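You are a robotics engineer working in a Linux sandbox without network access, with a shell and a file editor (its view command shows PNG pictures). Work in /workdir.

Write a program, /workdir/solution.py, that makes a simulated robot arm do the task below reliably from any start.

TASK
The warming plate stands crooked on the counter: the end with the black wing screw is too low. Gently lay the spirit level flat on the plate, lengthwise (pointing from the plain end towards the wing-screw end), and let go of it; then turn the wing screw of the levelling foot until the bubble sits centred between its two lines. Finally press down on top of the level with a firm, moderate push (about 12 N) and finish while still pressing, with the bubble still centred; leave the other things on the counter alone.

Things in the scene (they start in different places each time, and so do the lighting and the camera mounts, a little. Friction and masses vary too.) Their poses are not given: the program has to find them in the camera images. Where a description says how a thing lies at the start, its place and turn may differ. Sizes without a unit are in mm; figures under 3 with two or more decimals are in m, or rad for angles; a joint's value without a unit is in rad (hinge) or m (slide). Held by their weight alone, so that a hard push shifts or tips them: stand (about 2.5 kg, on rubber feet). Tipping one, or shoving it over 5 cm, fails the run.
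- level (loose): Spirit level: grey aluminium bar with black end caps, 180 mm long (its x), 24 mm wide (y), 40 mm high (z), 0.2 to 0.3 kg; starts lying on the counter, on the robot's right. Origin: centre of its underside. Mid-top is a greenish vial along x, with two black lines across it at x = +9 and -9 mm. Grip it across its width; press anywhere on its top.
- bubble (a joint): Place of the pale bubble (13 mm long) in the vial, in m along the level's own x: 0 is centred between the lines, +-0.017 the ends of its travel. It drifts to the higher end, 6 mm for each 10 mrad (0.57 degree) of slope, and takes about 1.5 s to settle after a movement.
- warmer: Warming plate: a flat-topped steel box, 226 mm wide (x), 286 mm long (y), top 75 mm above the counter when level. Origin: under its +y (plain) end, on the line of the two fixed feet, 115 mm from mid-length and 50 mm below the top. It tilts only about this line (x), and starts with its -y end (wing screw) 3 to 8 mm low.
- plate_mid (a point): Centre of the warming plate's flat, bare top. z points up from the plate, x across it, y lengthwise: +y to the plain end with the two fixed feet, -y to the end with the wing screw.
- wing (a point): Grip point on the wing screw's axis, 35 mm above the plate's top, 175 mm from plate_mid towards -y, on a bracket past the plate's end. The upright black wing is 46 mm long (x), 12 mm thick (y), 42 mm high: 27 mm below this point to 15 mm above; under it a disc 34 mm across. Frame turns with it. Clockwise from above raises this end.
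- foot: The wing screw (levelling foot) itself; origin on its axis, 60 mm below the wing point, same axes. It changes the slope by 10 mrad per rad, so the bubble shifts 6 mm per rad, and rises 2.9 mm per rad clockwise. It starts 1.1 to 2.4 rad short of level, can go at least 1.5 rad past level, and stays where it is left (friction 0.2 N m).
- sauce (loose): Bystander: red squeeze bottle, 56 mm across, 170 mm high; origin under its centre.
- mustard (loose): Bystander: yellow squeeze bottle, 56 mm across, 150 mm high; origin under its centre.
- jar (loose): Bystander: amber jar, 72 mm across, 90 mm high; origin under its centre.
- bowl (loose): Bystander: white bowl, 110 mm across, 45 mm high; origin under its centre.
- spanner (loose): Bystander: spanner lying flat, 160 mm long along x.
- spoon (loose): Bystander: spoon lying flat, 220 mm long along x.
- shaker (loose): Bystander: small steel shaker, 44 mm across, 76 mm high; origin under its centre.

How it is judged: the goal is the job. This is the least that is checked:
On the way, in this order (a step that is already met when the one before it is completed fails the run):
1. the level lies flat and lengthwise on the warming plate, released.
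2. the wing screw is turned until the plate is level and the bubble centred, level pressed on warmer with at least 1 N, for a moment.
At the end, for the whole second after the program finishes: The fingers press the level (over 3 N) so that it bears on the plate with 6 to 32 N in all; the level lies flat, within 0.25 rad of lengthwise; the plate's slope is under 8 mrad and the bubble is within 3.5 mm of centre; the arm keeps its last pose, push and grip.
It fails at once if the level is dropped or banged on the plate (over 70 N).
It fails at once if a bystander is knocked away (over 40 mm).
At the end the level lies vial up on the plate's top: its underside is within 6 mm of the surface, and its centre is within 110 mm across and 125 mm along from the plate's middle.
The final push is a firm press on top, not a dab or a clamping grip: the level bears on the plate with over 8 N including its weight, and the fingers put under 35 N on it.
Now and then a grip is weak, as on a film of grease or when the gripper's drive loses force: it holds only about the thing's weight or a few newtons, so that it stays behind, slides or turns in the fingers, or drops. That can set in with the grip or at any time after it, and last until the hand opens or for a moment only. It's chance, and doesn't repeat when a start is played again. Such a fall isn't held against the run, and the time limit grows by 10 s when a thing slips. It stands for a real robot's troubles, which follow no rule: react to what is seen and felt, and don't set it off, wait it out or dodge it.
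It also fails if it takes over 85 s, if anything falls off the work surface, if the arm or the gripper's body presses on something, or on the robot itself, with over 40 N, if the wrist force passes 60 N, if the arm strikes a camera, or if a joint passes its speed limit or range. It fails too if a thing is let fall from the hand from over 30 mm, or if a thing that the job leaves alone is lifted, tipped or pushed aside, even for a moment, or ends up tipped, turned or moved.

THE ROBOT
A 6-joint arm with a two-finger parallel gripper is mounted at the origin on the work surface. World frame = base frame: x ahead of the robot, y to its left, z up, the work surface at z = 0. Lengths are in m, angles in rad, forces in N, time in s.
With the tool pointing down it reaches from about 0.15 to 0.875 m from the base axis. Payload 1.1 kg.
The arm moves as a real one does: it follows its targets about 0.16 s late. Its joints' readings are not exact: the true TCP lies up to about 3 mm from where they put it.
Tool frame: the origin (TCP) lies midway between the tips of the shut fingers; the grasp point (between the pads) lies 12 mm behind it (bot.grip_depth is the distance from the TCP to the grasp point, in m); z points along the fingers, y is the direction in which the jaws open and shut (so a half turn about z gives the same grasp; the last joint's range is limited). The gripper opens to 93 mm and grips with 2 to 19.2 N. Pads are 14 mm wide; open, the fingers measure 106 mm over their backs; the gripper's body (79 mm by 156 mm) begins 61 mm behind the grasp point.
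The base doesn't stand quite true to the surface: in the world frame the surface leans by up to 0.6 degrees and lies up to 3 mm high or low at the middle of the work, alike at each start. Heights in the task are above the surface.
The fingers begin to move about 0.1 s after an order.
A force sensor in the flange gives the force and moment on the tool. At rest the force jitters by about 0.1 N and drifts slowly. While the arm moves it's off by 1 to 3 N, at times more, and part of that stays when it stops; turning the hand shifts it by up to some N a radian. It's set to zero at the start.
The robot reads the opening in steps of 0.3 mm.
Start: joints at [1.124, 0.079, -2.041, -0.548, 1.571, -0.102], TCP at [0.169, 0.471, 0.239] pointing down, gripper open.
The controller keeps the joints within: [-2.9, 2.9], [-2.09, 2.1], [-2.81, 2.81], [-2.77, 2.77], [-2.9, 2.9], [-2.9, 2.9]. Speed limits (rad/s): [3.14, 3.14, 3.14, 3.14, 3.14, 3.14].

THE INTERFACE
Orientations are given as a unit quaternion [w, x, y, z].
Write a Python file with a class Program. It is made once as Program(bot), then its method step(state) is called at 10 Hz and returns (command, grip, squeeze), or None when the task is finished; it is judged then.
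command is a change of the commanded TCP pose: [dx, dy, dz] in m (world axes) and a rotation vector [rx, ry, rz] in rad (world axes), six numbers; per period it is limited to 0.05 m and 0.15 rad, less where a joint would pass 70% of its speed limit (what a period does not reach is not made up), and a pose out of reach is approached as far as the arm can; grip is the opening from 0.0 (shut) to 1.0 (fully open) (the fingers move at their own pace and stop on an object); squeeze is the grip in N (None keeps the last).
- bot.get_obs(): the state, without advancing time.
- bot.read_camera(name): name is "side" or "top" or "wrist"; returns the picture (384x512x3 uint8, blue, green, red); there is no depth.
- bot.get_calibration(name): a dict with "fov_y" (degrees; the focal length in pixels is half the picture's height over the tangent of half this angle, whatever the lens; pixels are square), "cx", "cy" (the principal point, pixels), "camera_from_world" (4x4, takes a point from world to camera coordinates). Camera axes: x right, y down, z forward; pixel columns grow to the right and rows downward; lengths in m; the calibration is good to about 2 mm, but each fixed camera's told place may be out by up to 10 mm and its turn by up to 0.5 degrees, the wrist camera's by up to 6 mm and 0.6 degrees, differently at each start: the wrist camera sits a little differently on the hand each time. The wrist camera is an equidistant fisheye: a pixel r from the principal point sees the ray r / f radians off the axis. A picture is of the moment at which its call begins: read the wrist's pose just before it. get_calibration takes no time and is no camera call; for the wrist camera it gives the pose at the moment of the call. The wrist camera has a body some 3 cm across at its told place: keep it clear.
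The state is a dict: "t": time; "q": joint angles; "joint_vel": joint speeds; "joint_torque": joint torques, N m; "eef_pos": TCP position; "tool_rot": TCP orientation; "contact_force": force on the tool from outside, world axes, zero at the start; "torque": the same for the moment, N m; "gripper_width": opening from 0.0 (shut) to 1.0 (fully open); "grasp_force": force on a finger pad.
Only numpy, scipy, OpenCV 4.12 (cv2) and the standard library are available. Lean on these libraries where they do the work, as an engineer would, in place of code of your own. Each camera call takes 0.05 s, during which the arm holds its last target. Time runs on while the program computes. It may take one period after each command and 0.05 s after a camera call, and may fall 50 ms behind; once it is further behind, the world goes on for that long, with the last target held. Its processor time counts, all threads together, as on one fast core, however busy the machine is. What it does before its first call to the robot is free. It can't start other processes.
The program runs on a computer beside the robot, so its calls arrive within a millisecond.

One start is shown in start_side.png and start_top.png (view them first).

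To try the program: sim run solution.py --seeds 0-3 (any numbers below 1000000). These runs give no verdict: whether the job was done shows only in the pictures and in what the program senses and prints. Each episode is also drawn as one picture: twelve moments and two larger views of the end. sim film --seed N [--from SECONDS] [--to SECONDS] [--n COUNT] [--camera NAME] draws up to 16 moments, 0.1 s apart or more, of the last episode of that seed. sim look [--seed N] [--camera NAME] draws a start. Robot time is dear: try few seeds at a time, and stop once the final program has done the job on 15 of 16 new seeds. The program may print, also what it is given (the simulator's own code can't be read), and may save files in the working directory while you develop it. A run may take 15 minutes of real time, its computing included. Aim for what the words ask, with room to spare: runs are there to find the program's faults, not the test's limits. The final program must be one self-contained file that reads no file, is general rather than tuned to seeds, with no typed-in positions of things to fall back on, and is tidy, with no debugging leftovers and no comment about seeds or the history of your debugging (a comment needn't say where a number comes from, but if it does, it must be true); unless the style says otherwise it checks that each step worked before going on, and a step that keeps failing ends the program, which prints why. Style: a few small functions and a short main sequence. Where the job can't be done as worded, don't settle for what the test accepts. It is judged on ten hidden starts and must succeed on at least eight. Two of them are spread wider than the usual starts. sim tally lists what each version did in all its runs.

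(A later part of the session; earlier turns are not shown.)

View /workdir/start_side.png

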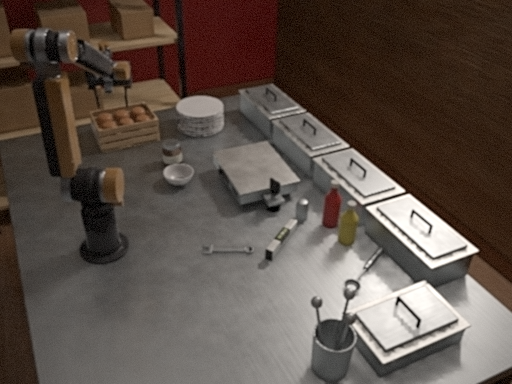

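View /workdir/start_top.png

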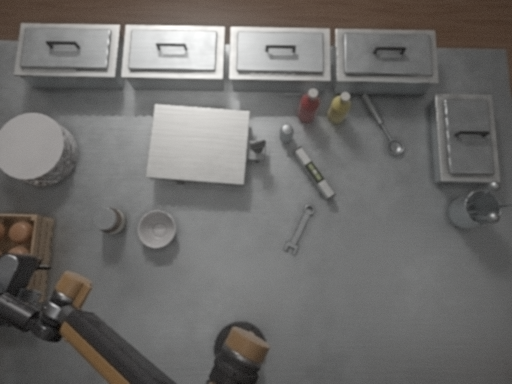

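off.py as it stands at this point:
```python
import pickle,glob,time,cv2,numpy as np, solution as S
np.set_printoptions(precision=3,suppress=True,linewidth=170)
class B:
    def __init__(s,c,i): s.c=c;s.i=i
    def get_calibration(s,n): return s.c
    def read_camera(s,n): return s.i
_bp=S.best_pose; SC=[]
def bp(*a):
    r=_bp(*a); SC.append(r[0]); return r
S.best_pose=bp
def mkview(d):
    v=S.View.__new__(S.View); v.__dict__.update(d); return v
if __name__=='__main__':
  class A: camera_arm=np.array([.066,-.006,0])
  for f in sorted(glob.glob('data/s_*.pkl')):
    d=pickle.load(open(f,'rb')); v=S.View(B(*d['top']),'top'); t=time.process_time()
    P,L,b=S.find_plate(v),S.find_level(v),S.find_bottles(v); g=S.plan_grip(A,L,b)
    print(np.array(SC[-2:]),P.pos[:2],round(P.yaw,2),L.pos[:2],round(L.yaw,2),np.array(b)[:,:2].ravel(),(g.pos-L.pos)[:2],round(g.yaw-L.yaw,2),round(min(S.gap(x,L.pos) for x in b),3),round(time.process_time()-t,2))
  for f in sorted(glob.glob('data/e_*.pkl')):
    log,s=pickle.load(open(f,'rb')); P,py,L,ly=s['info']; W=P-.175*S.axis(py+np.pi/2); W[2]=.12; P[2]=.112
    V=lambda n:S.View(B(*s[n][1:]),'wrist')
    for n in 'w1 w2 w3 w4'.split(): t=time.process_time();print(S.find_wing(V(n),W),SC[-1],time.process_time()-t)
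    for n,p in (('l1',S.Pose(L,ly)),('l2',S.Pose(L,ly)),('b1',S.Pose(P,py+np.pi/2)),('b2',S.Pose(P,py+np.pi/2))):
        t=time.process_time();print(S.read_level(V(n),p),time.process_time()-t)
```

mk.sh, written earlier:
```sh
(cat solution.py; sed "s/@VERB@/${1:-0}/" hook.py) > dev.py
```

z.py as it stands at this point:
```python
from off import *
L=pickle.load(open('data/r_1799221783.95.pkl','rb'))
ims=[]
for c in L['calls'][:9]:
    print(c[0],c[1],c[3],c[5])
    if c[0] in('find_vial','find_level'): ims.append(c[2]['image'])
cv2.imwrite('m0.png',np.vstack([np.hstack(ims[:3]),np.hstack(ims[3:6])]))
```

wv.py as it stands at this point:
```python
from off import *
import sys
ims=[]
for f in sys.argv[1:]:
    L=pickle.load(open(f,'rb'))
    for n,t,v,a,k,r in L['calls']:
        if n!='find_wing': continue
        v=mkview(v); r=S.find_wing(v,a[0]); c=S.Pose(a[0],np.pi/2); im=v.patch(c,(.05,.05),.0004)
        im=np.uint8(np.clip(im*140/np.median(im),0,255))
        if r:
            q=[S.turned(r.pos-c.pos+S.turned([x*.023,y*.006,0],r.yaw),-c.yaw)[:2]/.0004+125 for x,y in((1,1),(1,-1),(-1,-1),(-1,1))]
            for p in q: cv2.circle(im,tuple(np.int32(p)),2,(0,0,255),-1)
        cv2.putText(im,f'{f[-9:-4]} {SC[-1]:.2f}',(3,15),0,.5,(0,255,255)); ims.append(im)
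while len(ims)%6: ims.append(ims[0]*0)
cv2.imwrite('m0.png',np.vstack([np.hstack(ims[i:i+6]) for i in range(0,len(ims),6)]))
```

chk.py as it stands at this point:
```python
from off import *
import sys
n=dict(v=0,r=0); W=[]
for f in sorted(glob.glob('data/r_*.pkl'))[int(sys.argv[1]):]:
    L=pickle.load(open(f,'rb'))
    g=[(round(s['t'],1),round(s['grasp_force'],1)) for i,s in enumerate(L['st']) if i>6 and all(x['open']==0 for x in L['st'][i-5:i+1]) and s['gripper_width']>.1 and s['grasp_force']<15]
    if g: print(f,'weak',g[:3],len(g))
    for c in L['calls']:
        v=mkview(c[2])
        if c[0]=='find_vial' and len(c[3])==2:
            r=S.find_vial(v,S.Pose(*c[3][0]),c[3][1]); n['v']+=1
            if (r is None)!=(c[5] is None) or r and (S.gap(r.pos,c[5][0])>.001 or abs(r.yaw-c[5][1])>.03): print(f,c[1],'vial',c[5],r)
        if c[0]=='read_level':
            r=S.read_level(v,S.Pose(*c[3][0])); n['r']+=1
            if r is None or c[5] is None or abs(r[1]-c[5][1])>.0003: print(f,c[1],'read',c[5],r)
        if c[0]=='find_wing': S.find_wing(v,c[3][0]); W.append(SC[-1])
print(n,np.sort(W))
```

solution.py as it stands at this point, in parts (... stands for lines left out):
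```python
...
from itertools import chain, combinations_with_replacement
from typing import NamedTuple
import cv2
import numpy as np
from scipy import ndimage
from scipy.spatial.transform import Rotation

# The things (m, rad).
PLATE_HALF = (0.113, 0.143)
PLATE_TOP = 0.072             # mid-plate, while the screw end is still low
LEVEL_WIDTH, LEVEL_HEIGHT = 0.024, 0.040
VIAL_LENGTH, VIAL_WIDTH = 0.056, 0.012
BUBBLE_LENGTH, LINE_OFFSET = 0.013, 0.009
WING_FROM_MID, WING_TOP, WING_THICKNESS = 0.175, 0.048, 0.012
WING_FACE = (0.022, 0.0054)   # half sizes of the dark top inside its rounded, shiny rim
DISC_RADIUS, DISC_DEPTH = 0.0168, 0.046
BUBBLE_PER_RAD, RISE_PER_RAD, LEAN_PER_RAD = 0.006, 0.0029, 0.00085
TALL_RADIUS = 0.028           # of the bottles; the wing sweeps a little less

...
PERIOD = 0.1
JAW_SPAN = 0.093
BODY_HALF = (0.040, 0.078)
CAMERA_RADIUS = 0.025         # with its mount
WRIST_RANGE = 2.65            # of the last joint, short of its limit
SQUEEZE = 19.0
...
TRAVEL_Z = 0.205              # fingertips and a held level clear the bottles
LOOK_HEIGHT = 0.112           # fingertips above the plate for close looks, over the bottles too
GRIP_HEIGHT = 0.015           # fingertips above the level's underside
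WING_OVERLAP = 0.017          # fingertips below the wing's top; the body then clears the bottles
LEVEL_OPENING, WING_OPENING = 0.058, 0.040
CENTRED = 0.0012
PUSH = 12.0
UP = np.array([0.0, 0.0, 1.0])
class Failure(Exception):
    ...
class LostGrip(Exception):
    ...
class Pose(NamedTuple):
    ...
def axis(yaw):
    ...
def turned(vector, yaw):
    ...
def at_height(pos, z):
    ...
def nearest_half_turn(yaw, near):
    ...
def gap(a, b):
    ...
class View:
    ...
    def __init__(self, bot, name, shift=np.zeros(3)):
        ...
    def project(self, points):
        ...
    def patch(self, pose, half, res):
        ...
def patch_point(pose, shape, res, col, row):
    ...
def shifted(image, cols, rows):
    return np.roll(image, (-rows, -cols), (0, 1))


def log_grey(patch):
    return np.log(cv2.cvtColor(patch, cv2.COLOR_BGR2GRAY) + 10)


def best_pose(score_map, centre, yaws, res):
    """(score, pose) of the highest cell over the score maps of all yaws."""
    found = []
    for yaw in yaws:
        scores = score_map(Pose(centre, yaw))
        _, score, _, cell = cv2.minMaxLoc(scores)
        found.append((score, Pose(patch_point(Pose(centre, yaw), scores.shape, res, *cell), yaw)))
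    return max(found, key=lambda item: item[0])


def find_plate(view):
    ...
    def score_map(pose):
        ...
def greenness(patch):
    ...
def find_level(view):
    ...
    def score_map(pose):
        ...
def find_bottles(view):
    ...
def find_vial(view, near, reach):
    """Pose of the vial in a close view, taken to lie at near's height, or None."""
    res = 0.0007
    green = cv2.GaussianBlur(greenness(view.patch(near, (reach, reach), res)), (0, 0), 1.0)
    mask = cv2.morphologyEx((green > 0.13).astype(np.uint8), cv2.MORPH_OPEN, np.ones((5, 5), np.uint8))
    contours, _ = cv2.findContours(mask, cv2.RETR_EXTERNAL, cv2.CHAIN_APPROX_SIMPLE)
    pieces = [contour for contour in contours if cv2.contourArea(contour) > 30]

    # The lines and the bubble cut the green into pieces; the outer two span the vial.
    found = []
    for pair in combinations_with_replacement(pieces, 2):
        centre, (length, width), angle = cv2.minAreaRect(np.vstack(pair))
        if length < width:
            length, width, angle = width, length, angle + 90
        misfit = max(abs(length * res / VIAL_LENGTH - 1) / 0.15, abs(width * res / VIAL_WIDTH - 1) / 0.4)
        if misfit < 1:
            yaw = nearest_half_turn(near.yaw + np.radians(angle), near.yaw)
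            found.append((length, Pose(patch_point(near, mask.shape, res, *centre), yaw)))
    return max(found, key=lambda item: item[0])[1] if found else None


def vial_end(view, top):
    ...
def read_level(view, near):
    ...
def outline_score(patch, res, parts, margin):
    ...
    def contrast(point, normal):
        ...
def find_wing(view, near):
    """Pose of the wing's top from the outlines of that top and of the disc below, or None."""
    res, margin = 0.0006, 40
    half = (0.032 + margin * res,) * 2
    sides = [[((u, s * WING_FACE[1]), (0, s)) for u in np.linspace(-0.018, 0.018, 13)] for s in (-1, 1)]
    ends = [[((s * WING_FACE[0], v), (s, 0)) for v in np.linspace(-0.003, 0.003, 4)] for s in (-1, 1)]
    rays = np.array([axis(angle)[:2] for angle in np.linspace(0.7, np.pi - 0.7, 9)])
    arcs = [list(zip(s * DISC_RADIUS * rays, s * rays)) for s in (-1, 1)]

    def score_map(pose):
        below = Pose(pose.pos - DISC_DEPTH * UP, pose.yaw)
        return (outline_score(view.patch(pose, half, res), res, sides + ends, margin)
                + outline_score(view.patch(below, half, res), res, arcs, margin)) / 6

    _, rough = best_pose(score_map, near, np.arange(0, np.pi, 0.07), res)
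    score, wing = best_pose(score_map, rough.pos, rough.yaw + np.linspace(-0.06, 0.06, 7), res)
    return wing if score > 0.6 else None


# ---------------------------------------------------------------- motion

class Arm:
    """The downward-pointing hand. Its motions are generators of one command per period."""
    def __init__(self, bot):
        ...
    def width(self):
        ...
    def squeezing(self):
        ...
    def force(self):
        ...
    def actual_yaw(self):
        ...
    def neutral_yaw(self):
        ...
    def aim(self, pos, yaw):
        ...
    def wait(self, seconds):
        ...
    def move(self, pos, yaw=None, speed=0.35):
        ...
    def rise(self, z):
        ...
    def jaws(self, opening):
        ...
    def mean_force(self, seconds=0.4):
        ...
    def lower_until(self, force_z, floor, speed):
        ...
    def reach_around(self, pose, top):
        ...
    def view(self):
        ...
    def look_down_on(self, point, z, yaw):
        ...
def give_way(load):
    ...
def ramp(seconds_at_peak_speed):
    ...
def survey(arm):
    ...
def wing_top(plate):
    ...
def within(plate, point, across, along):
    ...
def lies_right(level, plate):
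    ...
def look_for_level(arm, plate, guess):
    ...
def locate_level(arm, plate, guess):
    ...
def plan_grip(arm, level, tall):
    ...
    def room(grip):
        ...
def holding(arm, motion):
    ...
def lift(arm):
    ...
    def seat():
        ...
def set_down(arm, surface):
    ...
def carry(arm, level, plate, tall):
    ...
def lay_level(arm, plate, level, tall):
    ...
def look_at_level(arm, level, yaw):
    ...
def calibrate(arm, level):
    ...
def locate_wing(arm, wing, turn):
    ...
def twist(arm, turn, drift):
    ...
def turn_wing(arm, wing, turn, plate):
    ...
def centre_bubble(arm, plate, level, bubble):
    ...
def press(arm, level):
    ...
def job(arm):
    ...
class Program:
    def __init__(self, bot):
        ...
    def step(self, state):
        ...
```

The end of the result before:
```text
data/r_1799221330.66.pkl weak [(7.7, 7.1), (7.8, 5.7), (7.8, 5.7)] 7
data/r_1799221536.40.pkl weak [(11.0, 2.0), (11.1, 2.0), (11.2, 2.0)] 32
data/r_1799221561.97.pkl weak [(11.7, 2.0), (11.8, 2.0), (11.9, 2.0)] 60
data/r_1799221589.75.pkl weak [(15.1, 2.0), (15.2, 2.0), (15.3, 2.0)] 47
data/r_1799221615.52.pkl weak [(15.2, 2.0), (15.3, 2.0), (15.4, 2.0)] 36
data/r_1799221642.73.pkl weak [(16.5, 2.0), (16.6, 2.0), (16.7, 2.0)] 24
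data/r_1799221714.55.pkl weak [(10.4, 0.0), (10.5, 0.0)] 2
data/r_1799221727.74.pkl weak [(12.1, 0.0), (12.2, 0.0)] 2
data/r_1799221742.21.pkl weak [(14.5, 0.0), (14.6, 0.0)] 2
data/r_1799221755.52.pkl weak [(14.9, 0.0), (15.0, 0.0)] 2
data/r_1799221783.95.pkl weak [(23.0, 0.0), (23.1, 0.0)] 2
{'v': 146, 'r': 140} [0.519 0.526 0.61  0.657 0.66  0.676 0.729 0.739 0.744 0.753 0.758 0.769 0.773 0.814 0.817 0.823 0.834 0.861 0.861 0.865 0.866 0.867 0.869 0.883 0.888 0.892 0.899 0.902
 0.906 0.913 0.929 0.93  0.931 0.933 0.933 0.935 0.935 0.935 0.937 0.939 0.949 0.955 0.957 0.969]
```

```bash
cd /workdir; cat > z.py <<'E'
from off import *
L=pickle.load(open('data/r_1799221783.95.pkl','rb'))
ims=[]
for c in (L['calls'][4],L['calls'][7]):
    p=mkview(c[2]).patch(S.Pose(*c[3][0]),(.05,.05),.0007); g=cv2.GaussianBlur(S.greenness(p),(0,0),1.)
    m=cv2.morphologyEx((g>.13).astype(np.uint8),cv2.MORPH_OPEN,np.ones((5,5),np.uint8))
    print(cv2.minAreaRect(cv2.findNonZero(m)))
    ims+=[p,cv2.cvtColor(g*500,8),cv2.cvtColor(m*255.,8) if 0 else np.dstack([m*255.]*3)]
cv2.imwrite('m1.png',cv2.resize(np.hstack(ims),None,fx=1.8,fy=1.8))
E
python3 z.py; sed -i "s/        cv2.putText(im/        if SC[-1]>.8: continue\n        cv2.putText(im/" wv.py; python3 wv.py data/r_*.pkl
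```

View /workdir/m1.png

View /workdir/m0.png

```text
((85.78048706054688, 71.47561645507812), (85.97989654541016, 24.083032608032227), 85.03025817871094)
((85.54951477050781, 71.49504852294922), (86.07071685791016, 23.88089370727539), 84.2894058227539)
[ WARN:0@0.180] global loadsave.cpp:1063 imwrite_ Unsupported depth image for selected encoder is fallbacked to CV_8U.
```

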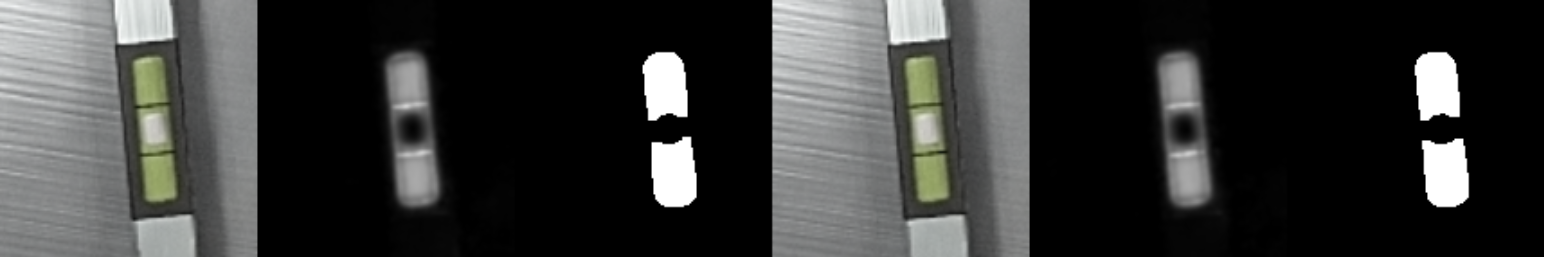

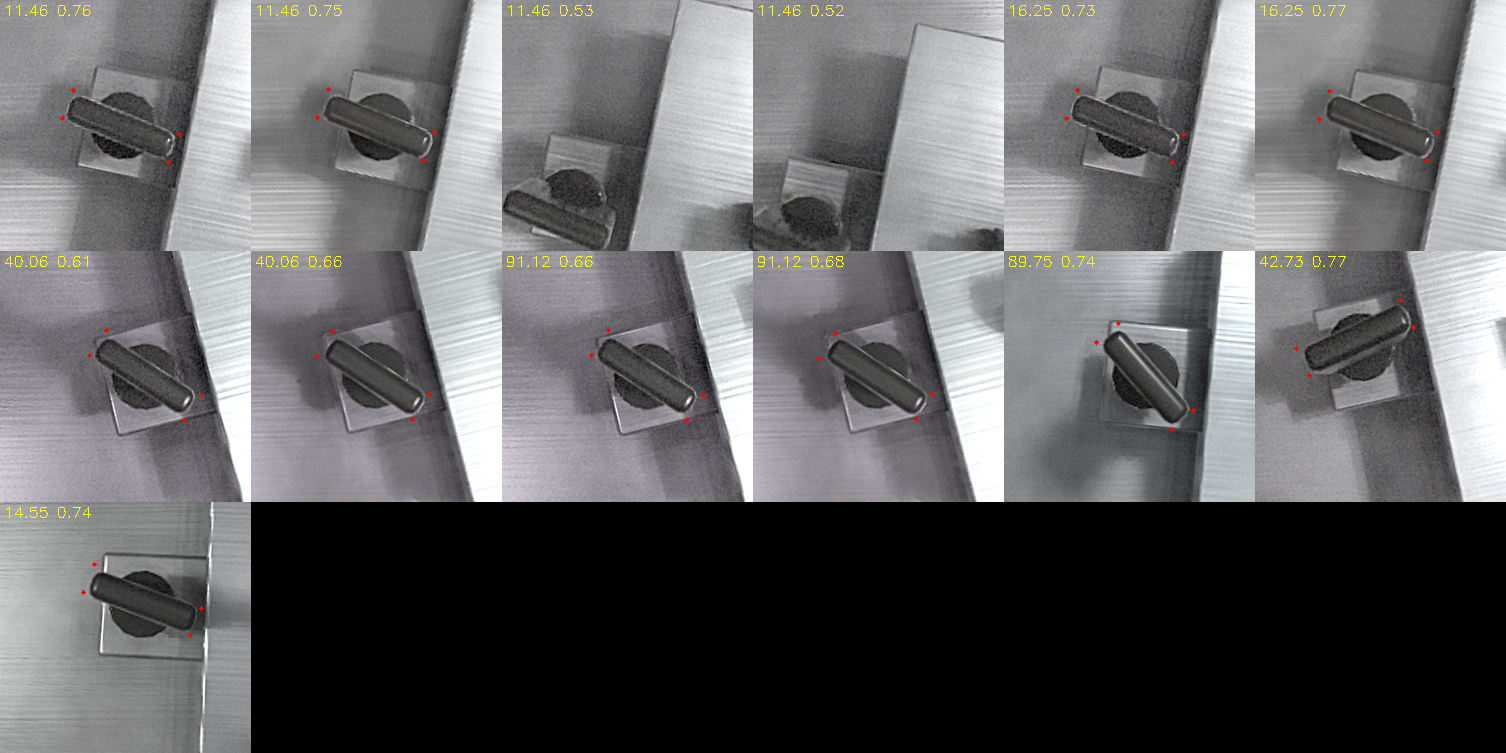

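```bash
cd /workdir; cat > z.py <<'E'
from off import *
D={}
for f in sorted(glob.glob('data/r_*.pkl')):
    L=pickle.load(open(f,'rb'))
    for c in L['calls']:
        if c[0]=='find_vial' and c[5] is not None:
            v=mkview(c[2]); p=v.patch(S.Pose(*c[5]),(.04,.015),.0007); g=cv2.GaussianBlur(S.greenness(p),(0,0),1.)
            m=cv2.morphologyEx((g>.13).astype(np.uint8),cv2.MORPH_OPEN,np.ones((5,5),np.uint8))
            D.setdefault(round(v.eye[2]-c[5][0][2],1),[]).append(sorted(np.array(cv2.minAreaRect(cv2.findNonZero(m))[1])*.7)+[np.percentile(g[m>0],75)])
for k,v in D.items(): print(k,len(v),np.percentile(v,[0,10,50,90,100],axis=0).T)
for f in sorted(glob.glob('data/r_*.pkl')):
    for c in [c for c in pickle.load(open(f,'rb'))['calls'] if c[0]=='find_wing'][1:2]:
        o=[]
        for dz in(-.018,-.012,-.006,0,.006,.012): S.find_wing(mkview(c[2]),c[3][0]+[0,0,dz]); o.append(SC[-1])
        print(np.array(o))
E
python3 z.py
```

```text
0.3 26 [[14.7   15.155 15.4   15.75  16.1  ]
 [58.203 58.8   59.5   60.2   60.2  ]
 [ 0.265  0.276  0.293  0.306  0.31 ]]
0.2 143 [[12.6   14.    14.    14.375 15.4  ]
 [56.    56.721 58.8   59.5   60.2  ]
 [ 0.27   0.291  0.313  0.322  0.333]]
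0.1 17 [[12.6   13.3   14.    14.    14.   ]
 [56.7   57.4   58.8   60.2   60.9  ]
 [ 0.266  0.289  0.308  0.328  0.336]]
[0.766 0.78  0.887 0.814 0.685 0.609]
[0.745 0.836 0.959 0.969 0.76  0.587]
[0.764 0.808 0.904 0.939 0.756 0.692]
[0.675 0.792 0.823 0.869 0.78  0.726]
[0.76  0.76  0.855 0.769 0.601 0.677]
[0.7   0.726 0.918 0.866 0.648 0.626]
[0.712 0.74  0.81  0.817 0.701 0.584]
[0.787 0.724 0.857 0.66  0.598 0.588]
[0.748 0.816 0.884 0.902 0.707 0.735]
[0.72  0.793 0.926 0.865 0.674 0.652]
[0.693 0.711 0.735 0.933 0.897 0.697]
[0.783 0.721 0.841 0.676 0.583 0.573]
[0.724 0.763 0.775 0.957 0.899 0.674]
[0.722 0.798 0.749 0.892 0.749 0.714]
[0.749 0.82  0.905 0.823 0.609 0.616]
[0.732 0.736 0.749 0.933 0.895 0.673]
[0.758 0.779 0.876 0.861 0.846 0.75 ]
[0.713 0.723 0.769 0.931 0.823 0.622]
[0.707 0.822 0.917 0.861 0.698 0.668]
[0.743 0.812 0.811 0.935 0.789 0.714]
```

```bash
cd /workdir; python3 - <<'E'
s=open('solution.py').read()
def rep(a,b):
    global s
    assert s.count(a)==1,(a,s.count(a)); s=s.replace(a,b)
rep("VIAL_LENGTH, VIAL_WIDTH = 0.056, 0.012\n","VIAL_LENGTH = 0.056\nVIAL_BLOB = (0.058, 0.0145)   # its green as seen, colour bleed included\n")
rep('''        misfit = max(abs(length * res / VIAL_LENGTH - 1) / 0.15, abs(width * res / VIAL_WIDTH - 1) / 0.4)
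        if misfit < 1:''','''        if abs(length * res / VIAL_BLOB[0] - 1) < 0.16 and abs(width * res / VIAL_BLOB[1] - 1) < 0.4:''')
rep('''    _, rough = best_pose(score_map, near, np.arange(0, np.pi, 0.07), res)
    score, wing = best_pose(score_map, rough.pos, rough.yaw + np.linspace(-0.06, 0.06, 7), res)
    return wing if score > 0.6 else None
''','''    # The camera's height is uncertain, so the fine fit tries several distances.
    _, rough = best_pose(score_map, near - 0.003 * UP, np.arange(0, np.pi, 0.07), res)
    yaws = rough.yaw + np.linspace(-0.06, 0.06, 7)
    score, wing = best([best_pose(score_map, rough.pos + dz * UP, yaws, res) for dz in (-0.005, 0.0, 0.005)])
    return Pose(at_height(wing.pos, near[2]), wing.yaw) if score > 0.62 else None
''')
rep("    return max(found, key=lambda item: item[0])\n","    return best(found)\n")
rep("max(found, key=lambda item: item[0])[1]","best(found)[1]")
rep("def best_pose(",'''def best(scored):
    return max(scored, key=lambda item: item[0])


def best_pose(''')
open('solution.py','w').write(s)
E
sed -i 's/S.find_wing(v,c\[3\]\[0\]); W.append(SC\[-1\])/S.find_wing(v,c[3][0]); W.append(max(SC[-3:]))/' chk.py; python3 chk.py 0 | grep -v weak; sh mk.sh 0; sed -n '/^def locate_wing/,$p' solution.py
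```

```text
data/r_1799221783.95.pkl 4.8583 vial None Pose(pos=array([ 0.574, -0.297,  0.04 ]), yaw=np.float64(2.89485429583424))
{'v': 146, 'r': 140} [0.495 0.538 0.794 0.819 0.834 0.843 0.845 0.849 0.851 0.855 0.86  0.869 0.87  0.873 0.88  0.881 0.881 0.885 0.887 0.889 0.902 0.904 0.905 0.906 0.91  0.91  0.914 0.914
 0.917 0.921 0.923 0.93  0.932 0.936 0.937 0.941 0.942 0.944 0.944 0.948 0.952 0.952 0.96  0.986]
def locate_wing(arm, wing, turn):
    """Look at the wing until two sightings agree; the yaw returned leaves the wrist room to turn."""
    yaw = arm.yaw
    for _ in range(5):
        if wing.yaw is not None:
            yaw = nearest_half_turn(wing.yaw, arm.neutral_yaw + turn / 2)
            yaw = np.clip(yaw, arm.neutral_yaw - WRIST_RANGE, arm.neutral_yaw + WRIST_RANGE)
        view = yield from arm.look_down_on(wing.pos, wing.pos[2] - WING_TOP + LOOK_HEIGHT, yaw)
        seen = find_wing(view, wing.pos)
        if seen is None:
            wing, yaw = Pose(wing.pos, None), yaw - np.copysign(0.8, yaw - arm.neutral_yaw)
            continue
        seen = Pose(seen.pos, nearest_half_turn(seen.yaw, yaw))
        if wing.yaw is not None and gap(seen.pos, wing.pos) < 0.004 and abs(np.sin(seen.yaw - wing.yaw)) < 0.15:
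            if abs(seen.yaw - arm.neutral_yaw) > WRIST_RANGE:
                seen = Pose(seen.pos, nearest_half_turn(seen.yaw, arm.neutral_yaw))
            return seen
        wing = seen
    raise Failure("the wing screw cannot be located")


def twist(arm, turn, drift):
    """Grip the wing and turn it clockwise, following its drift per radian and yielding to loads."""
    free = yield from arm.mean_force(0.2)
    yield from arm.jaws(0.0)
    start, joint = arm.yaw, arm.state["q"][5]
    turn = np.clip(turn, -WRIST_RANGE - joint, WRIST_RANGE - joint)
    for share in np.r_[ramp(abs(turn)), 1, 1, 1]:
        load = arm.force - free
        if not arm.squeezing or abs(arm.width - WING_THICKNESS) > 0.005 or np.linalg.norm(load) > 25:
            print("the grip on the wing gives or binds; letting go")
            break
        yaw = start - share * turn
        yield arm.aim(arm.pos + give_way(load) + (arm.yaw - yaw) * drift, yaw)
    yield from arm.jaws(WING_OPENING)


def turn_wing(arm, wing, turn, plate):
    """One try at turning the screw clockwise by turn; returns where the wing should be afterwards."""
    drift = RISE_PER_RAD * UP + LEAN_PER_RAD * axis(plate.yaw)
    arm.opening = WING_OPENING
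    if (yield from arm.reach_around(Pose(wing.pos - WING_OVERLAP * UP, wing.yaw), wing.pos[2])):
        yield from twist(arm, turn, drift)
    else:
        print("the fingers are blocked on the way down to the wing")
    yield from arm.rise(wing.pos[2] - WING_TOP + LOOK_HEIGHT)
    return Pose(wing.pos + (wing.yaw - arm.yaw) * drift, arm.yaw)


def centre_bubble(arm, plate, level, bubble):
    """Turn the screw by what the bubble shows until it is centred; returns the level's pose."""
    wing = Pose(wing_top(plate), None)
    for _ in range(5):
        turn = bubble / BUBBLE_PER_RAD
        wing = yield from locate_wing(arm, wing, turn)
        wing = yield from turn_wing(arm, wing, turn, plate)
        level, bubble = yield from look_at_level(arm, level, arm.yaw)
        print(f"bubble at {bubble * 1000:+.1f} mm")
        if abs(bubble) < CENTRED:
            return level
    raise Failure("the bubble does not come to the centre")


def press(arm, level):
    """Push on the level's top beside the vial with shut fingers, and check the bubble once more."""
    yaw = nearest_half_turn(level.yaw, (arm.yaw + arm.neutral_yaw) / 2)
    spot = level.pos - 0.045 * axis(yaw)
    arm.opening = 0.0
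    yield from arm.move(at_height(spot, arm.pos[2]), yaw)
    yield from arm.move(spot + 0.015 * UP, speed=0.15)
    yield from arm.wait(0.3)
    free = yield from arm.mean_force(0.5)
    if not (yield from arm.lower_until(free[2] + 2.5, spot[2] - 0.012, 0.008)):
        raise Failure("the fingers do not meet the level")
    steady = 0
    for _ in range(50):
        load = arm.force - free
        steady = steady + 1 if abs(load[2] - PUSH) < 1.2 else 0
        if steady == 8:
            break
        yield arm.aim(arm.pos + at_height(give_way(load), np.clip(0.00005 * (load[2] - PUSH), -0.0004, 0.0004)), yaw)
    else:
        raise Failure("the push does not settle")
    reading = read_level(arm.view(), level)
    if reading is None or abs(reading[1]) > 2 * CENTRED:
        raise Failure("the bubble is not seen centred under the push")
    print(f"pressing with {load[2]:.1f} N, bubble at {reading[1] * 1000:+.1f} mm")


def job(arm):
    plate, level, tall = yield from survey(arm)
    level = yield from lay_level(arm, plate, level, tall)
    level, bubble = yield from calibrate(arm, level)
    level = yield from centre_bubble(arm, plate, level, bubble)
    yield from press(arm, level)


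class Program:
    def __init__(self, bot):
        self.arm = Arm(bot)
        self.job = job(self.arm)

    def step(self, state):
        self.arm.state = state
        try:
            return next(self.job), self.arm.opening / JAW_SPAN, SQUEEZE
        except StopIteration:
            return None
        except Failure as failure:
            print(f"stopped: {failure}")
            return None
```

```bash
cd /workdir; python3 - <<'E'
s=open('solution.py').read()
def rep(a,b):
    global s
    assert s.count(a)==1,(a,s.count(a)); s=s.replace(a,b)
rep('''        yield arm.aim(arm.pos + at_height(give_way(load), np.clip(0.00005 * (load[2] - PUSH), -0.0004, 0.0004)), yaw)
''','''        ease = np.clip(0.00005 * (load[2] - PUSH), -0.0004, 0.0004)
        yield arm.aim(arm.pos + at_height(give_way(load), ease), yaw)
''')
rep("spot + 0.015 * UP","spot + 0.018 * UP")
rep("score > 0.62","score > 0.65")
rep('''        if wing.yaw is not None and gap(seen.pos, wing.pos) < 0.004 and abs(np.sin(seen.yaw - wing.yaw)) < 0.15:
''','''        aligned = wing.yaw is not None and abs(np.sin(seen.yaw - wing.yaw)) < 0.15
        if aligned and gap(seen.pos, wing.pos) < 0.004:
''')
open('solution.py','w').write(s)
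E
sim run solution.py --seeds 1000-1007
```

```text
seed 1000: ran (46.8 s, 1.25 s of it while the program computed)
  peaks (forces smoothed over 0.04 s; joint_speed as a share of its limit): {'wrist_N': 11.55, 'joint_speed': 0.49}
  printed:
    bubble at +0.4 mm
    pressing with 11.1 N, bubble at -0.0 mm
seed 1001: ran (46.34 s, 1.19 s of it while the program computed)
  peaks (forces smoothed over 0.04 s; joint_speed as a share of its limit): {'wrist_N': 12.27, 'joint_speed': 0.48}
  printed:
    bubble at +0.6 mm
    pressing with 11.5 N, bubble at +0.6 mm
seed 1002: ran (48.53 s, 1.18 s of it while the program computed)
  peaks (forces smoothed over 0.04 s; joint_speed as a share of its limit): {'wrist_N': 12.01, 'joint_speed': 0.49}
  printed:
    bubble at +0.0 mm
    pressing with 11.5 N, bubble at -0.1 mm
seed 1003: ran (49.49 s, 1.24 s of it while the program computed)
  peaks (forces smoothed over 0.04 s; joint_speed as a share of its limit): {'wrist_N': 11.62, 'joint_speed': 0.45}
  printed:
    bubble at +0.6 mm
    pressing with 11.1 N, bubble at +0.4 mm
seed 1004: ran (45.85 s, 1.2 s of it while the program computed)
  peaks (forces smoothed over 0.04 s; joint_speed as a share of its limit): {'wrist_N': 11.54, 'joint_speed': 0.47}
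  printed:
    bubble at +0.2 mm
    pressing with 11.5 N, bubble at +0.1 mm
seed 1005: ran (63.1 s, 1.5 s of it while the program computed)
  peaks (forces smoothed over 0.04 s; joint_speed as a share of its limit): {'wrist_N': 11.69, 'joint_speed': 0.48}
  printed:
    bubble at +1.5 mm
    bubble at -0.2 mm
    pressing with 11.4 N, bubble at +0.0 mm
seed 1006: ran (46.15 s, 1.2 s of it while the program computed)
  peaks (forces smoothed over 0.04 s; joint_speed as a share of its limit): {'wrist_N': 11.24, 'joint_speed': 0.47}
  printed:
    bubble at +0.1 mm
    pressing with 11.5 N, bubble at +0.0 mm
seed 1007: ran (48.63 s, 1.18 s of it while the program computed)
  peaks (forces smoothed over 0.04 s; joint_speed as a share of its limit): {'wrist_N': 13.18, 'joint_speed': 0.47}
  printed:
    bubble at +0.4 mm
    pressing with 12.6 N, bubble at +0.1 mm
seed 1000 drawn, picture: /workdir/pics/film_58_1000.png
seed 1001 drawn, picture: /workdir/pics/film_58_1001.png
seed 1002 drawn, picture: /workdir/pics/film_58_1002.png
seed 1003 drawn, picture: /workdir/pics/film_58_1003.png
seed 1004 drawn, picture: /workdir/pics/film_58_1004.png
seed 1005 drawn, picture: /workdir/pics/film_58_1005.png
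seed 1006 drawn, picture: /workdir/pics/film_58_1006.png
seed 1007 drawn, picture: /workdir/pics/film_58_1007.png
8 run
```

```bash
cd /workdir; sim run solution.py --seeds 1008-1015 | grep -v drawn; python3 - <<'E'
import cv2,glob,numpy as np
for k in (0,1):
    ims=[cv2.resize(cv2.imread(glob.glob(f'pics/film_*_{s}.png')[0])[675:],None,fx=.7,fy=.7,interpolation=cv2.INTER_AREA) for s in range(1000+8*k,1008+8*k)]
    cv2.imwrite(f'm{k}.png',np.vstack([np.hstack(ims[i:i+2]) for i in range(0,8,2)]))
E
```

View /workdir/m0.png

View /workdir/m1.png

```text
seed 1008: ran (46.78 s, 1.23 s of it while the program computed)
  peaks (forces smoothed over 0.04 s; joint_speed as a share of its limit): {'wrist_N': 12.39, 'joint_speed': 0.48}
  printed:
    bubble at +0.2 mm
    pressing with 11.6 N, bubble at +0.3 mm
seed 1009: ran (56.85 s, 1.15 s of it while the program computed)
  peaks (forces smoothed over 0.04 s; joint_speed as a share of its limit): {'wrist_N': 13.47, 'joint_speed': 0.47}
  printed:
    the level slips; setting it back
    bubble at +0.1 mm
    pressing with 12.7 N, bubble at +0.0 mm
seed 1010: ran (48.14 s, 1.19 s of it while the program computed)
  peaks (forces smoothed over 0.04 s; joint_speed as a share of its limit): {'wrist_N': 12.48, 'joint_speed': 0.47}
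  printed:
    bubble at +0.6 mm
    pressing with 11.9 N, bubble at +0.4 mm
seed 1011: ran (48.78 s, 1.23 s of it while the program computed)
  peaks (forces smoothed over 0.04 s; joint_speed as a share of its limit): {'wrist_N': 14.67, 'joint_speed': 0.46}
  printed:
    bubble at +0.2 mm
    pressing with 11.8 N, bubble at +0.2 mm
seed 1012: ran (45.71 s, 1.16 s of it while the program computed)
  peaks (forces smoothed over 0.04 s; joint_speed as a share of its limit): {'wrist_N': 12.08, 'joint_speed': 0.46}
  printed:
    bubble at +0.1 mm
    pressing with 11.7 N, bubble at +0.1 mm
seed 1013: ran (47.51 s, 1.16 s of it while the program computed)
  peaks (forces smoothed over 0.04 s; joint_speed as a share of its limit): {'wrist_N': 11.61, 'joint_speed': 0.48}
  printed:
    bubble at +0.2 mm
    pressing with 11.9 N, bubble at +0.0 mm
seed 1014: ran (46.62 s, 1.12 s of it while the program computed)
  peaks (forces smoothed over 0.04 s; joint_speed as a share of its limit): {'wrist_N': 13.65, 'joint_speed': 0.48}
  printed:
    bubble at -0.0 mm
    pressing with 11.4 N, bubble at +0.2 mm
seed 1015: ran (49.59 s, 1.14 s of it while the program computed)
  peaks (forces smoothed over 0.04 s; joint_speed as a share of its limit): {'wrist_N': 11.45, 'joint_speed': 0.49}
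  printed:
    bubble at +0.2 mm
    pressing with 11.1 N, bubble at +0.1 mm
8 run
```

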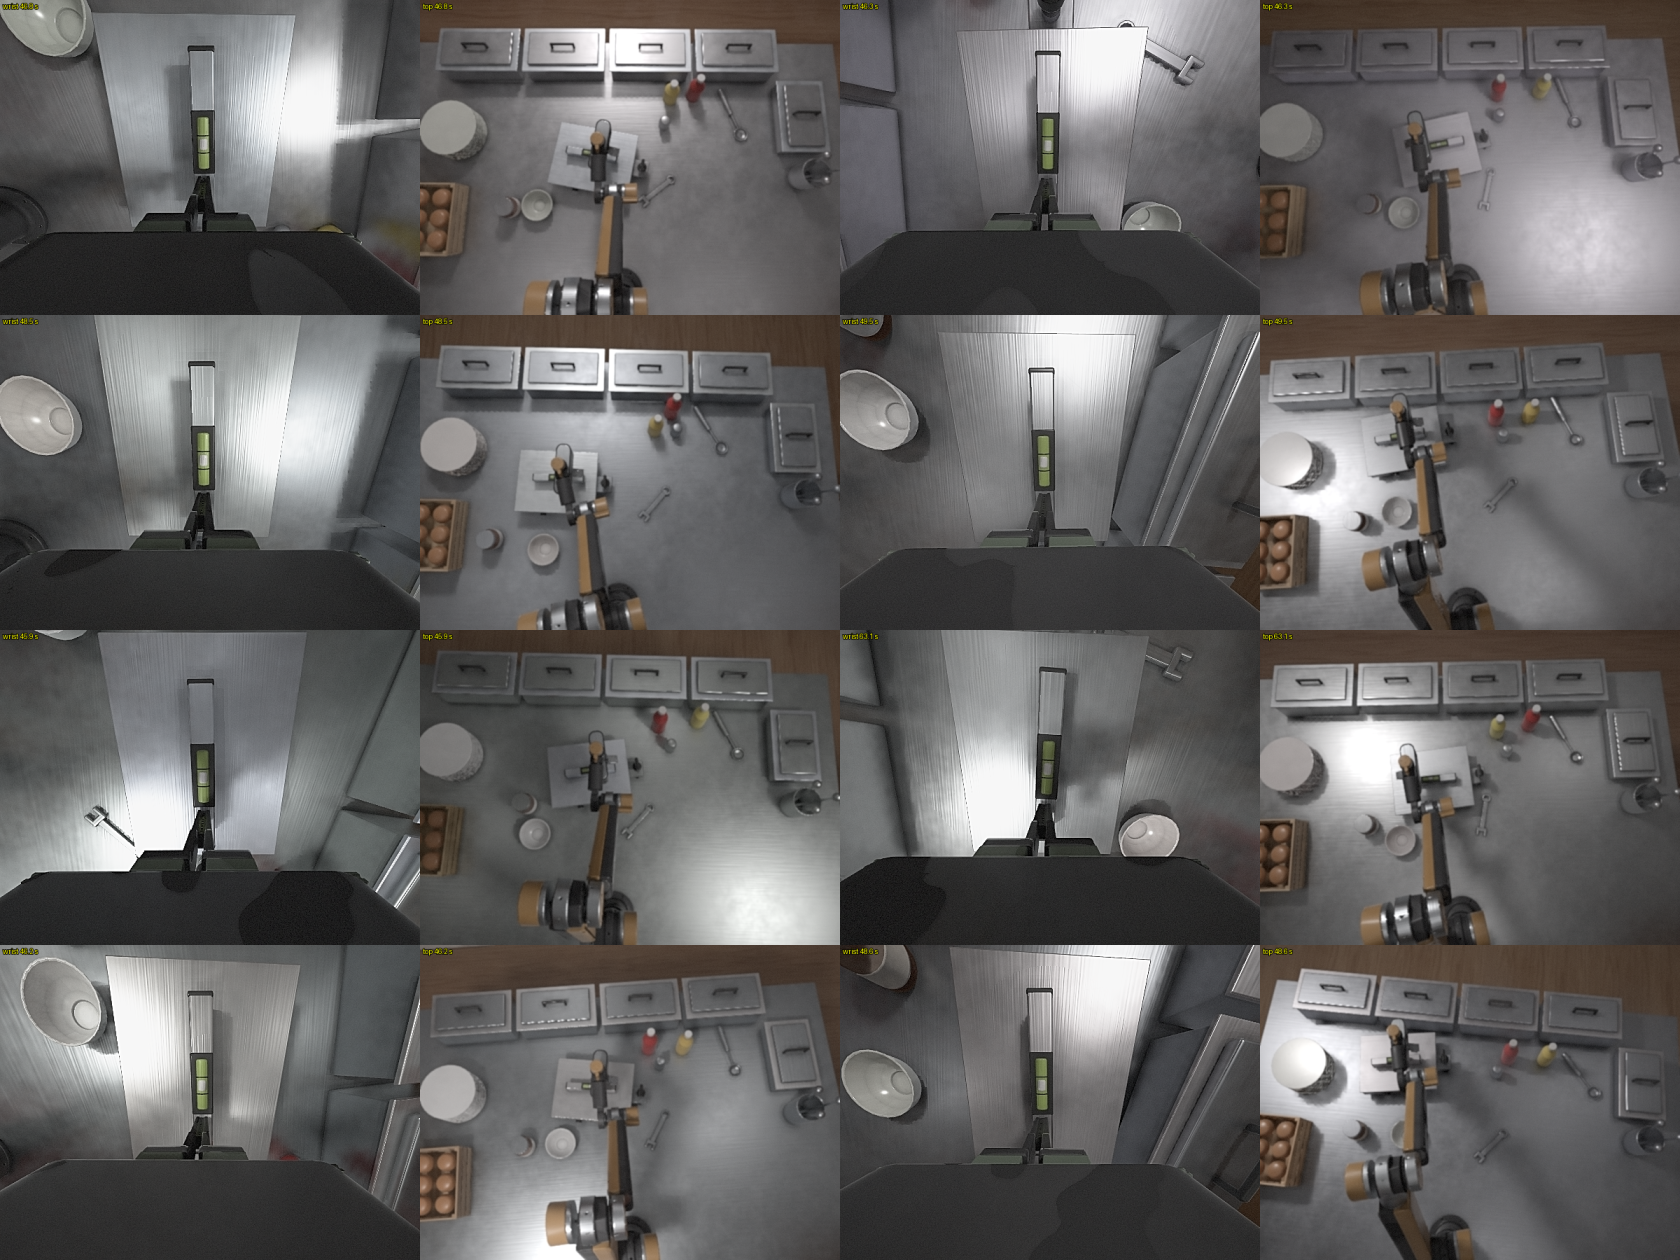

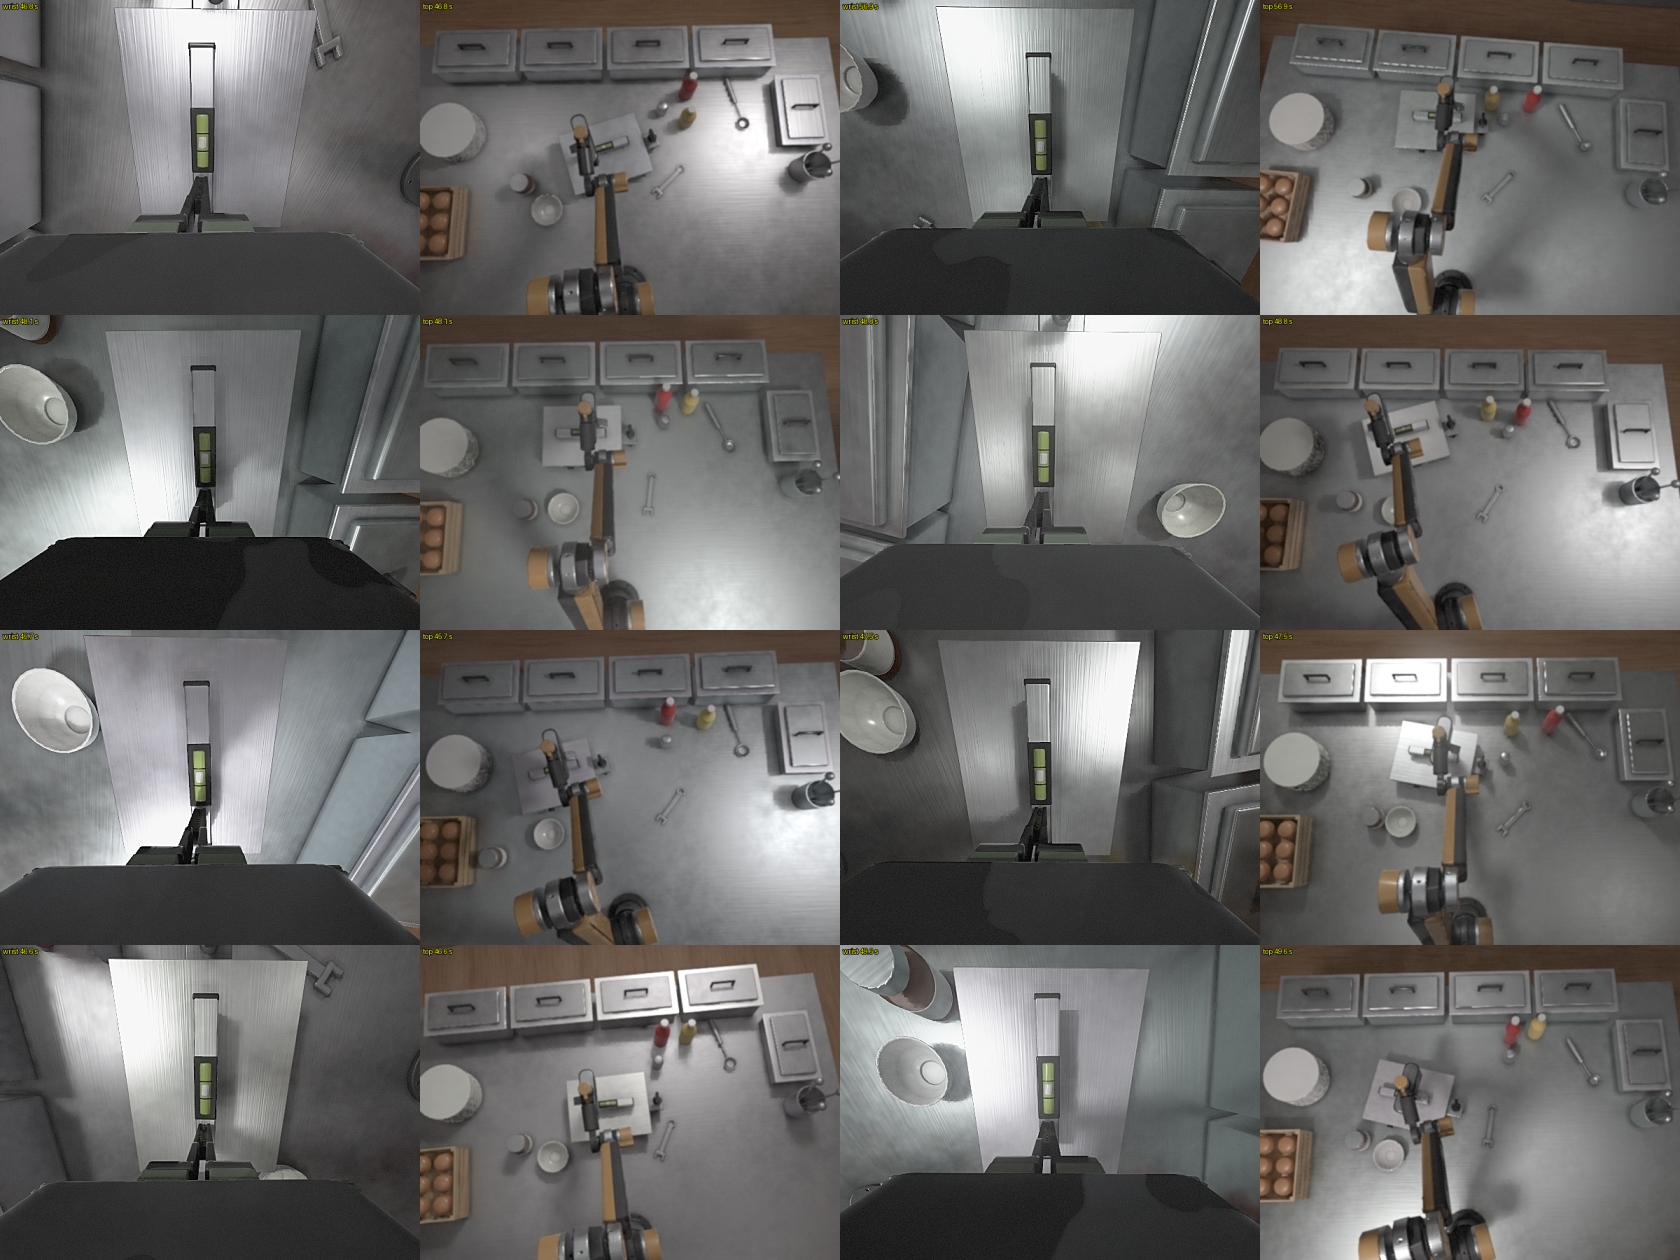

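```bash
cd /workdir; sim film --seed 1009 --from 8.5 --to 14.5 --n 12 --camera wrist; for s in $(seq 1000 1015); do sim film --seed $s --n 2 --camera top; done > films.txt; cat films.txt | head -4; sim tally solution.py; python3 -c "
import cv2;print(cv2.imread(open('films.txt').read().split()[-1]).shape)"
```

```text
picture: /workdir/pics/part_0_1009.png
picture: /workdir/pics/part_1_1000.png
picture: /workdir/pics/part_2_1001.png
picture: /workdir/pics/part_3_1002.png
picture: /workdir/pics/part_4_1003.png
versions 1-6: 39 runs
version 7, inj_20.py: 1 runs, on seeds 20; peak wrist force 12 N, highest fall 0 mm, largest shift of a thing to be left alone 0 mm
version 8, inj_21.py: 1 runs, on seeds 21; peak wrist force 12 N, highest fall 0 mm, largest shift of a thing to be left alone 0 mm
version 9, inj_22.py: 1 runs, on seeds 22; peak wrist force 14 N, highest fall 0 mm, largest shift of a thing to be left alone 0 mm
version 10, inj_23.py: 1 runs, on seeds 23; peak wrist force 11 N, highest fall 0 mm, largest shift of a thing to be left alone 0 mm
version 11, inj_24.py: 1 runs, on seeds 24; peak wrist force 12 N, highest fall 0 mm, largest shift of a thing to be left alone 0 mm
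version 12, inj_25.py: 1 runs, on seeds 25; peak wrist force 12 N, highest fall 0 mm, largest shift of a thing to be left alone 0 mm
version 13, inj_30.py: 1 runs, on seeds 30; peak wrist force 12 N, highest fall 126 mm, largest shift of a thing to be left alone 0 mm
version 14, inj_31.py: 1 runs, on seeds 31; peak wrist force 3 N, highest fall 152 mm, largest shift of a thing to be left alone 0 mm
version 15, inj_32.py: 1 runs, on seeds 32; peak wrist force 4 N, highest fall 138 mm, largest shift of a thing to be left alone 15 mm
version 16, inj_33.py: 1 runs, on seeds 33; peak wrist force 3 N, highest fall 49 mm, largest shift of a thing to be left alone 0 mm
version 17, inj_34.py: 1 runs, on seeds 34; peak wrist force 11 N, highest fall 90 mm, largest shift of a thing to be left alone 0 mm
version 18, solution.py as it stands: 16 runs, on seeds 1000-1015; peak wrist force 15 N, highest fall 0 mm, largest shift of a thing to be left alone 0 mm
(450, 1200, 3)
```

View /workdir/pics/part_0_1009.png

```bash
cd /workdir; python3 - <<'E'
import pickle,glob,numpy as np
print('max |q6|',max(abs(s['q'][5]) for f in glob.glob('data/r_*.pkl') for s in pickle.load(open(f,'rb'))['st']))
E
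mkdir -p dev; mv cap.py mont.py z.py vis.py ex.py off.py wv.py fl.py chk.py hook.py mk.sh dev.py inj*.py m0.png m1.png films.txt data dev/; rm -rf __pycache__; wc -l solution.py; grep -n -i "seed\|open(\|pickle" solution.py; sed -n 1,40p solution.py
```

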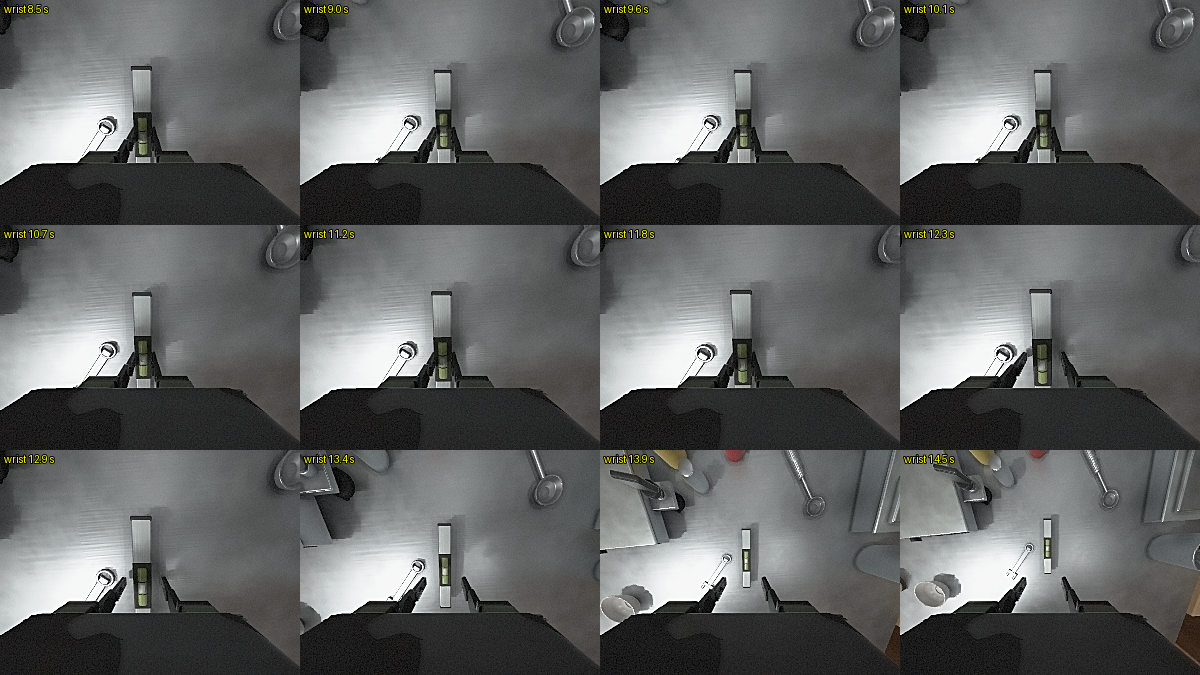

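```text
max |q6| 2.593676181522534
674 solution.py
"""Level a warming plate: lay the spirit level on it, turn the wing screw, press on the level."""
from itertools import chain, combinations_with_replacement
from typing import NamedTuple

import cv2
import numpy as np
from scipy import ndimage
from scipy.spatial.transform import Rotation

# The things (m, rad).
PLATE_HALF = (0.113, 0.143)
PLATE_TOP = 0.072             # mid-plate, while the screw end is still low
LEVEL_WIDTH, LEVEL_HEIGHT = 0.024, 0.040
VIAL_LENGTH = 0.056
VIAL_BLOB = (0.058, 0.0145)   # its green as seen, colour bleed included
BUBBLE_LENGTH, LINE_OFFSET = 0.013, 0.009
WING_FROM_MID, WING_TOP, WING_THICKNESS = 0.175, 0.048, 0.012
WING_FACE = (0.022, 0.0054)   # half sizes of the dark top inside its rounded, shiny rim
DISC_RADIUS, DISC_DEPTH = 0.0168, 0.046
BUBBLE_PER_RAD, RISE_PER_RAD, LEAN_PER_RAD = 0.006, 0.0029, 0.00085
TALL_RADIUS = 0.028           # of the bottles; the wing sweeps a little less

# The robot.
PERIOD = 0.1
JAW_SPAN = 0.093
BODY_HALF = (0.040, 0.078)
CAMERA_RADIUS = 0.025         # with its mount
WRIST_RANGE = 2.65            # of the last joint, short of its limit
SQUEEZE = 19.0

# The plan.
TRAVEL_Z = 0.205              # fingertips and a held level clear the bottles
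LOOK_HEIGHT = 0.112           # fingertips above the plate for close looks, over the bottles too
GRIP_HEIGHT = 0.015           # fingertips above the level's underside
WING_OVERLAP = 0.017          # fingertips below the wing's top; the body then clears the bottles
LEVEL_OPENING, WING_OPENING = 0.058, 0.040
CENTRED = 0.0012
PUSH = 12.0
UP = np.array([0.0, 0.0, 1.0])
```

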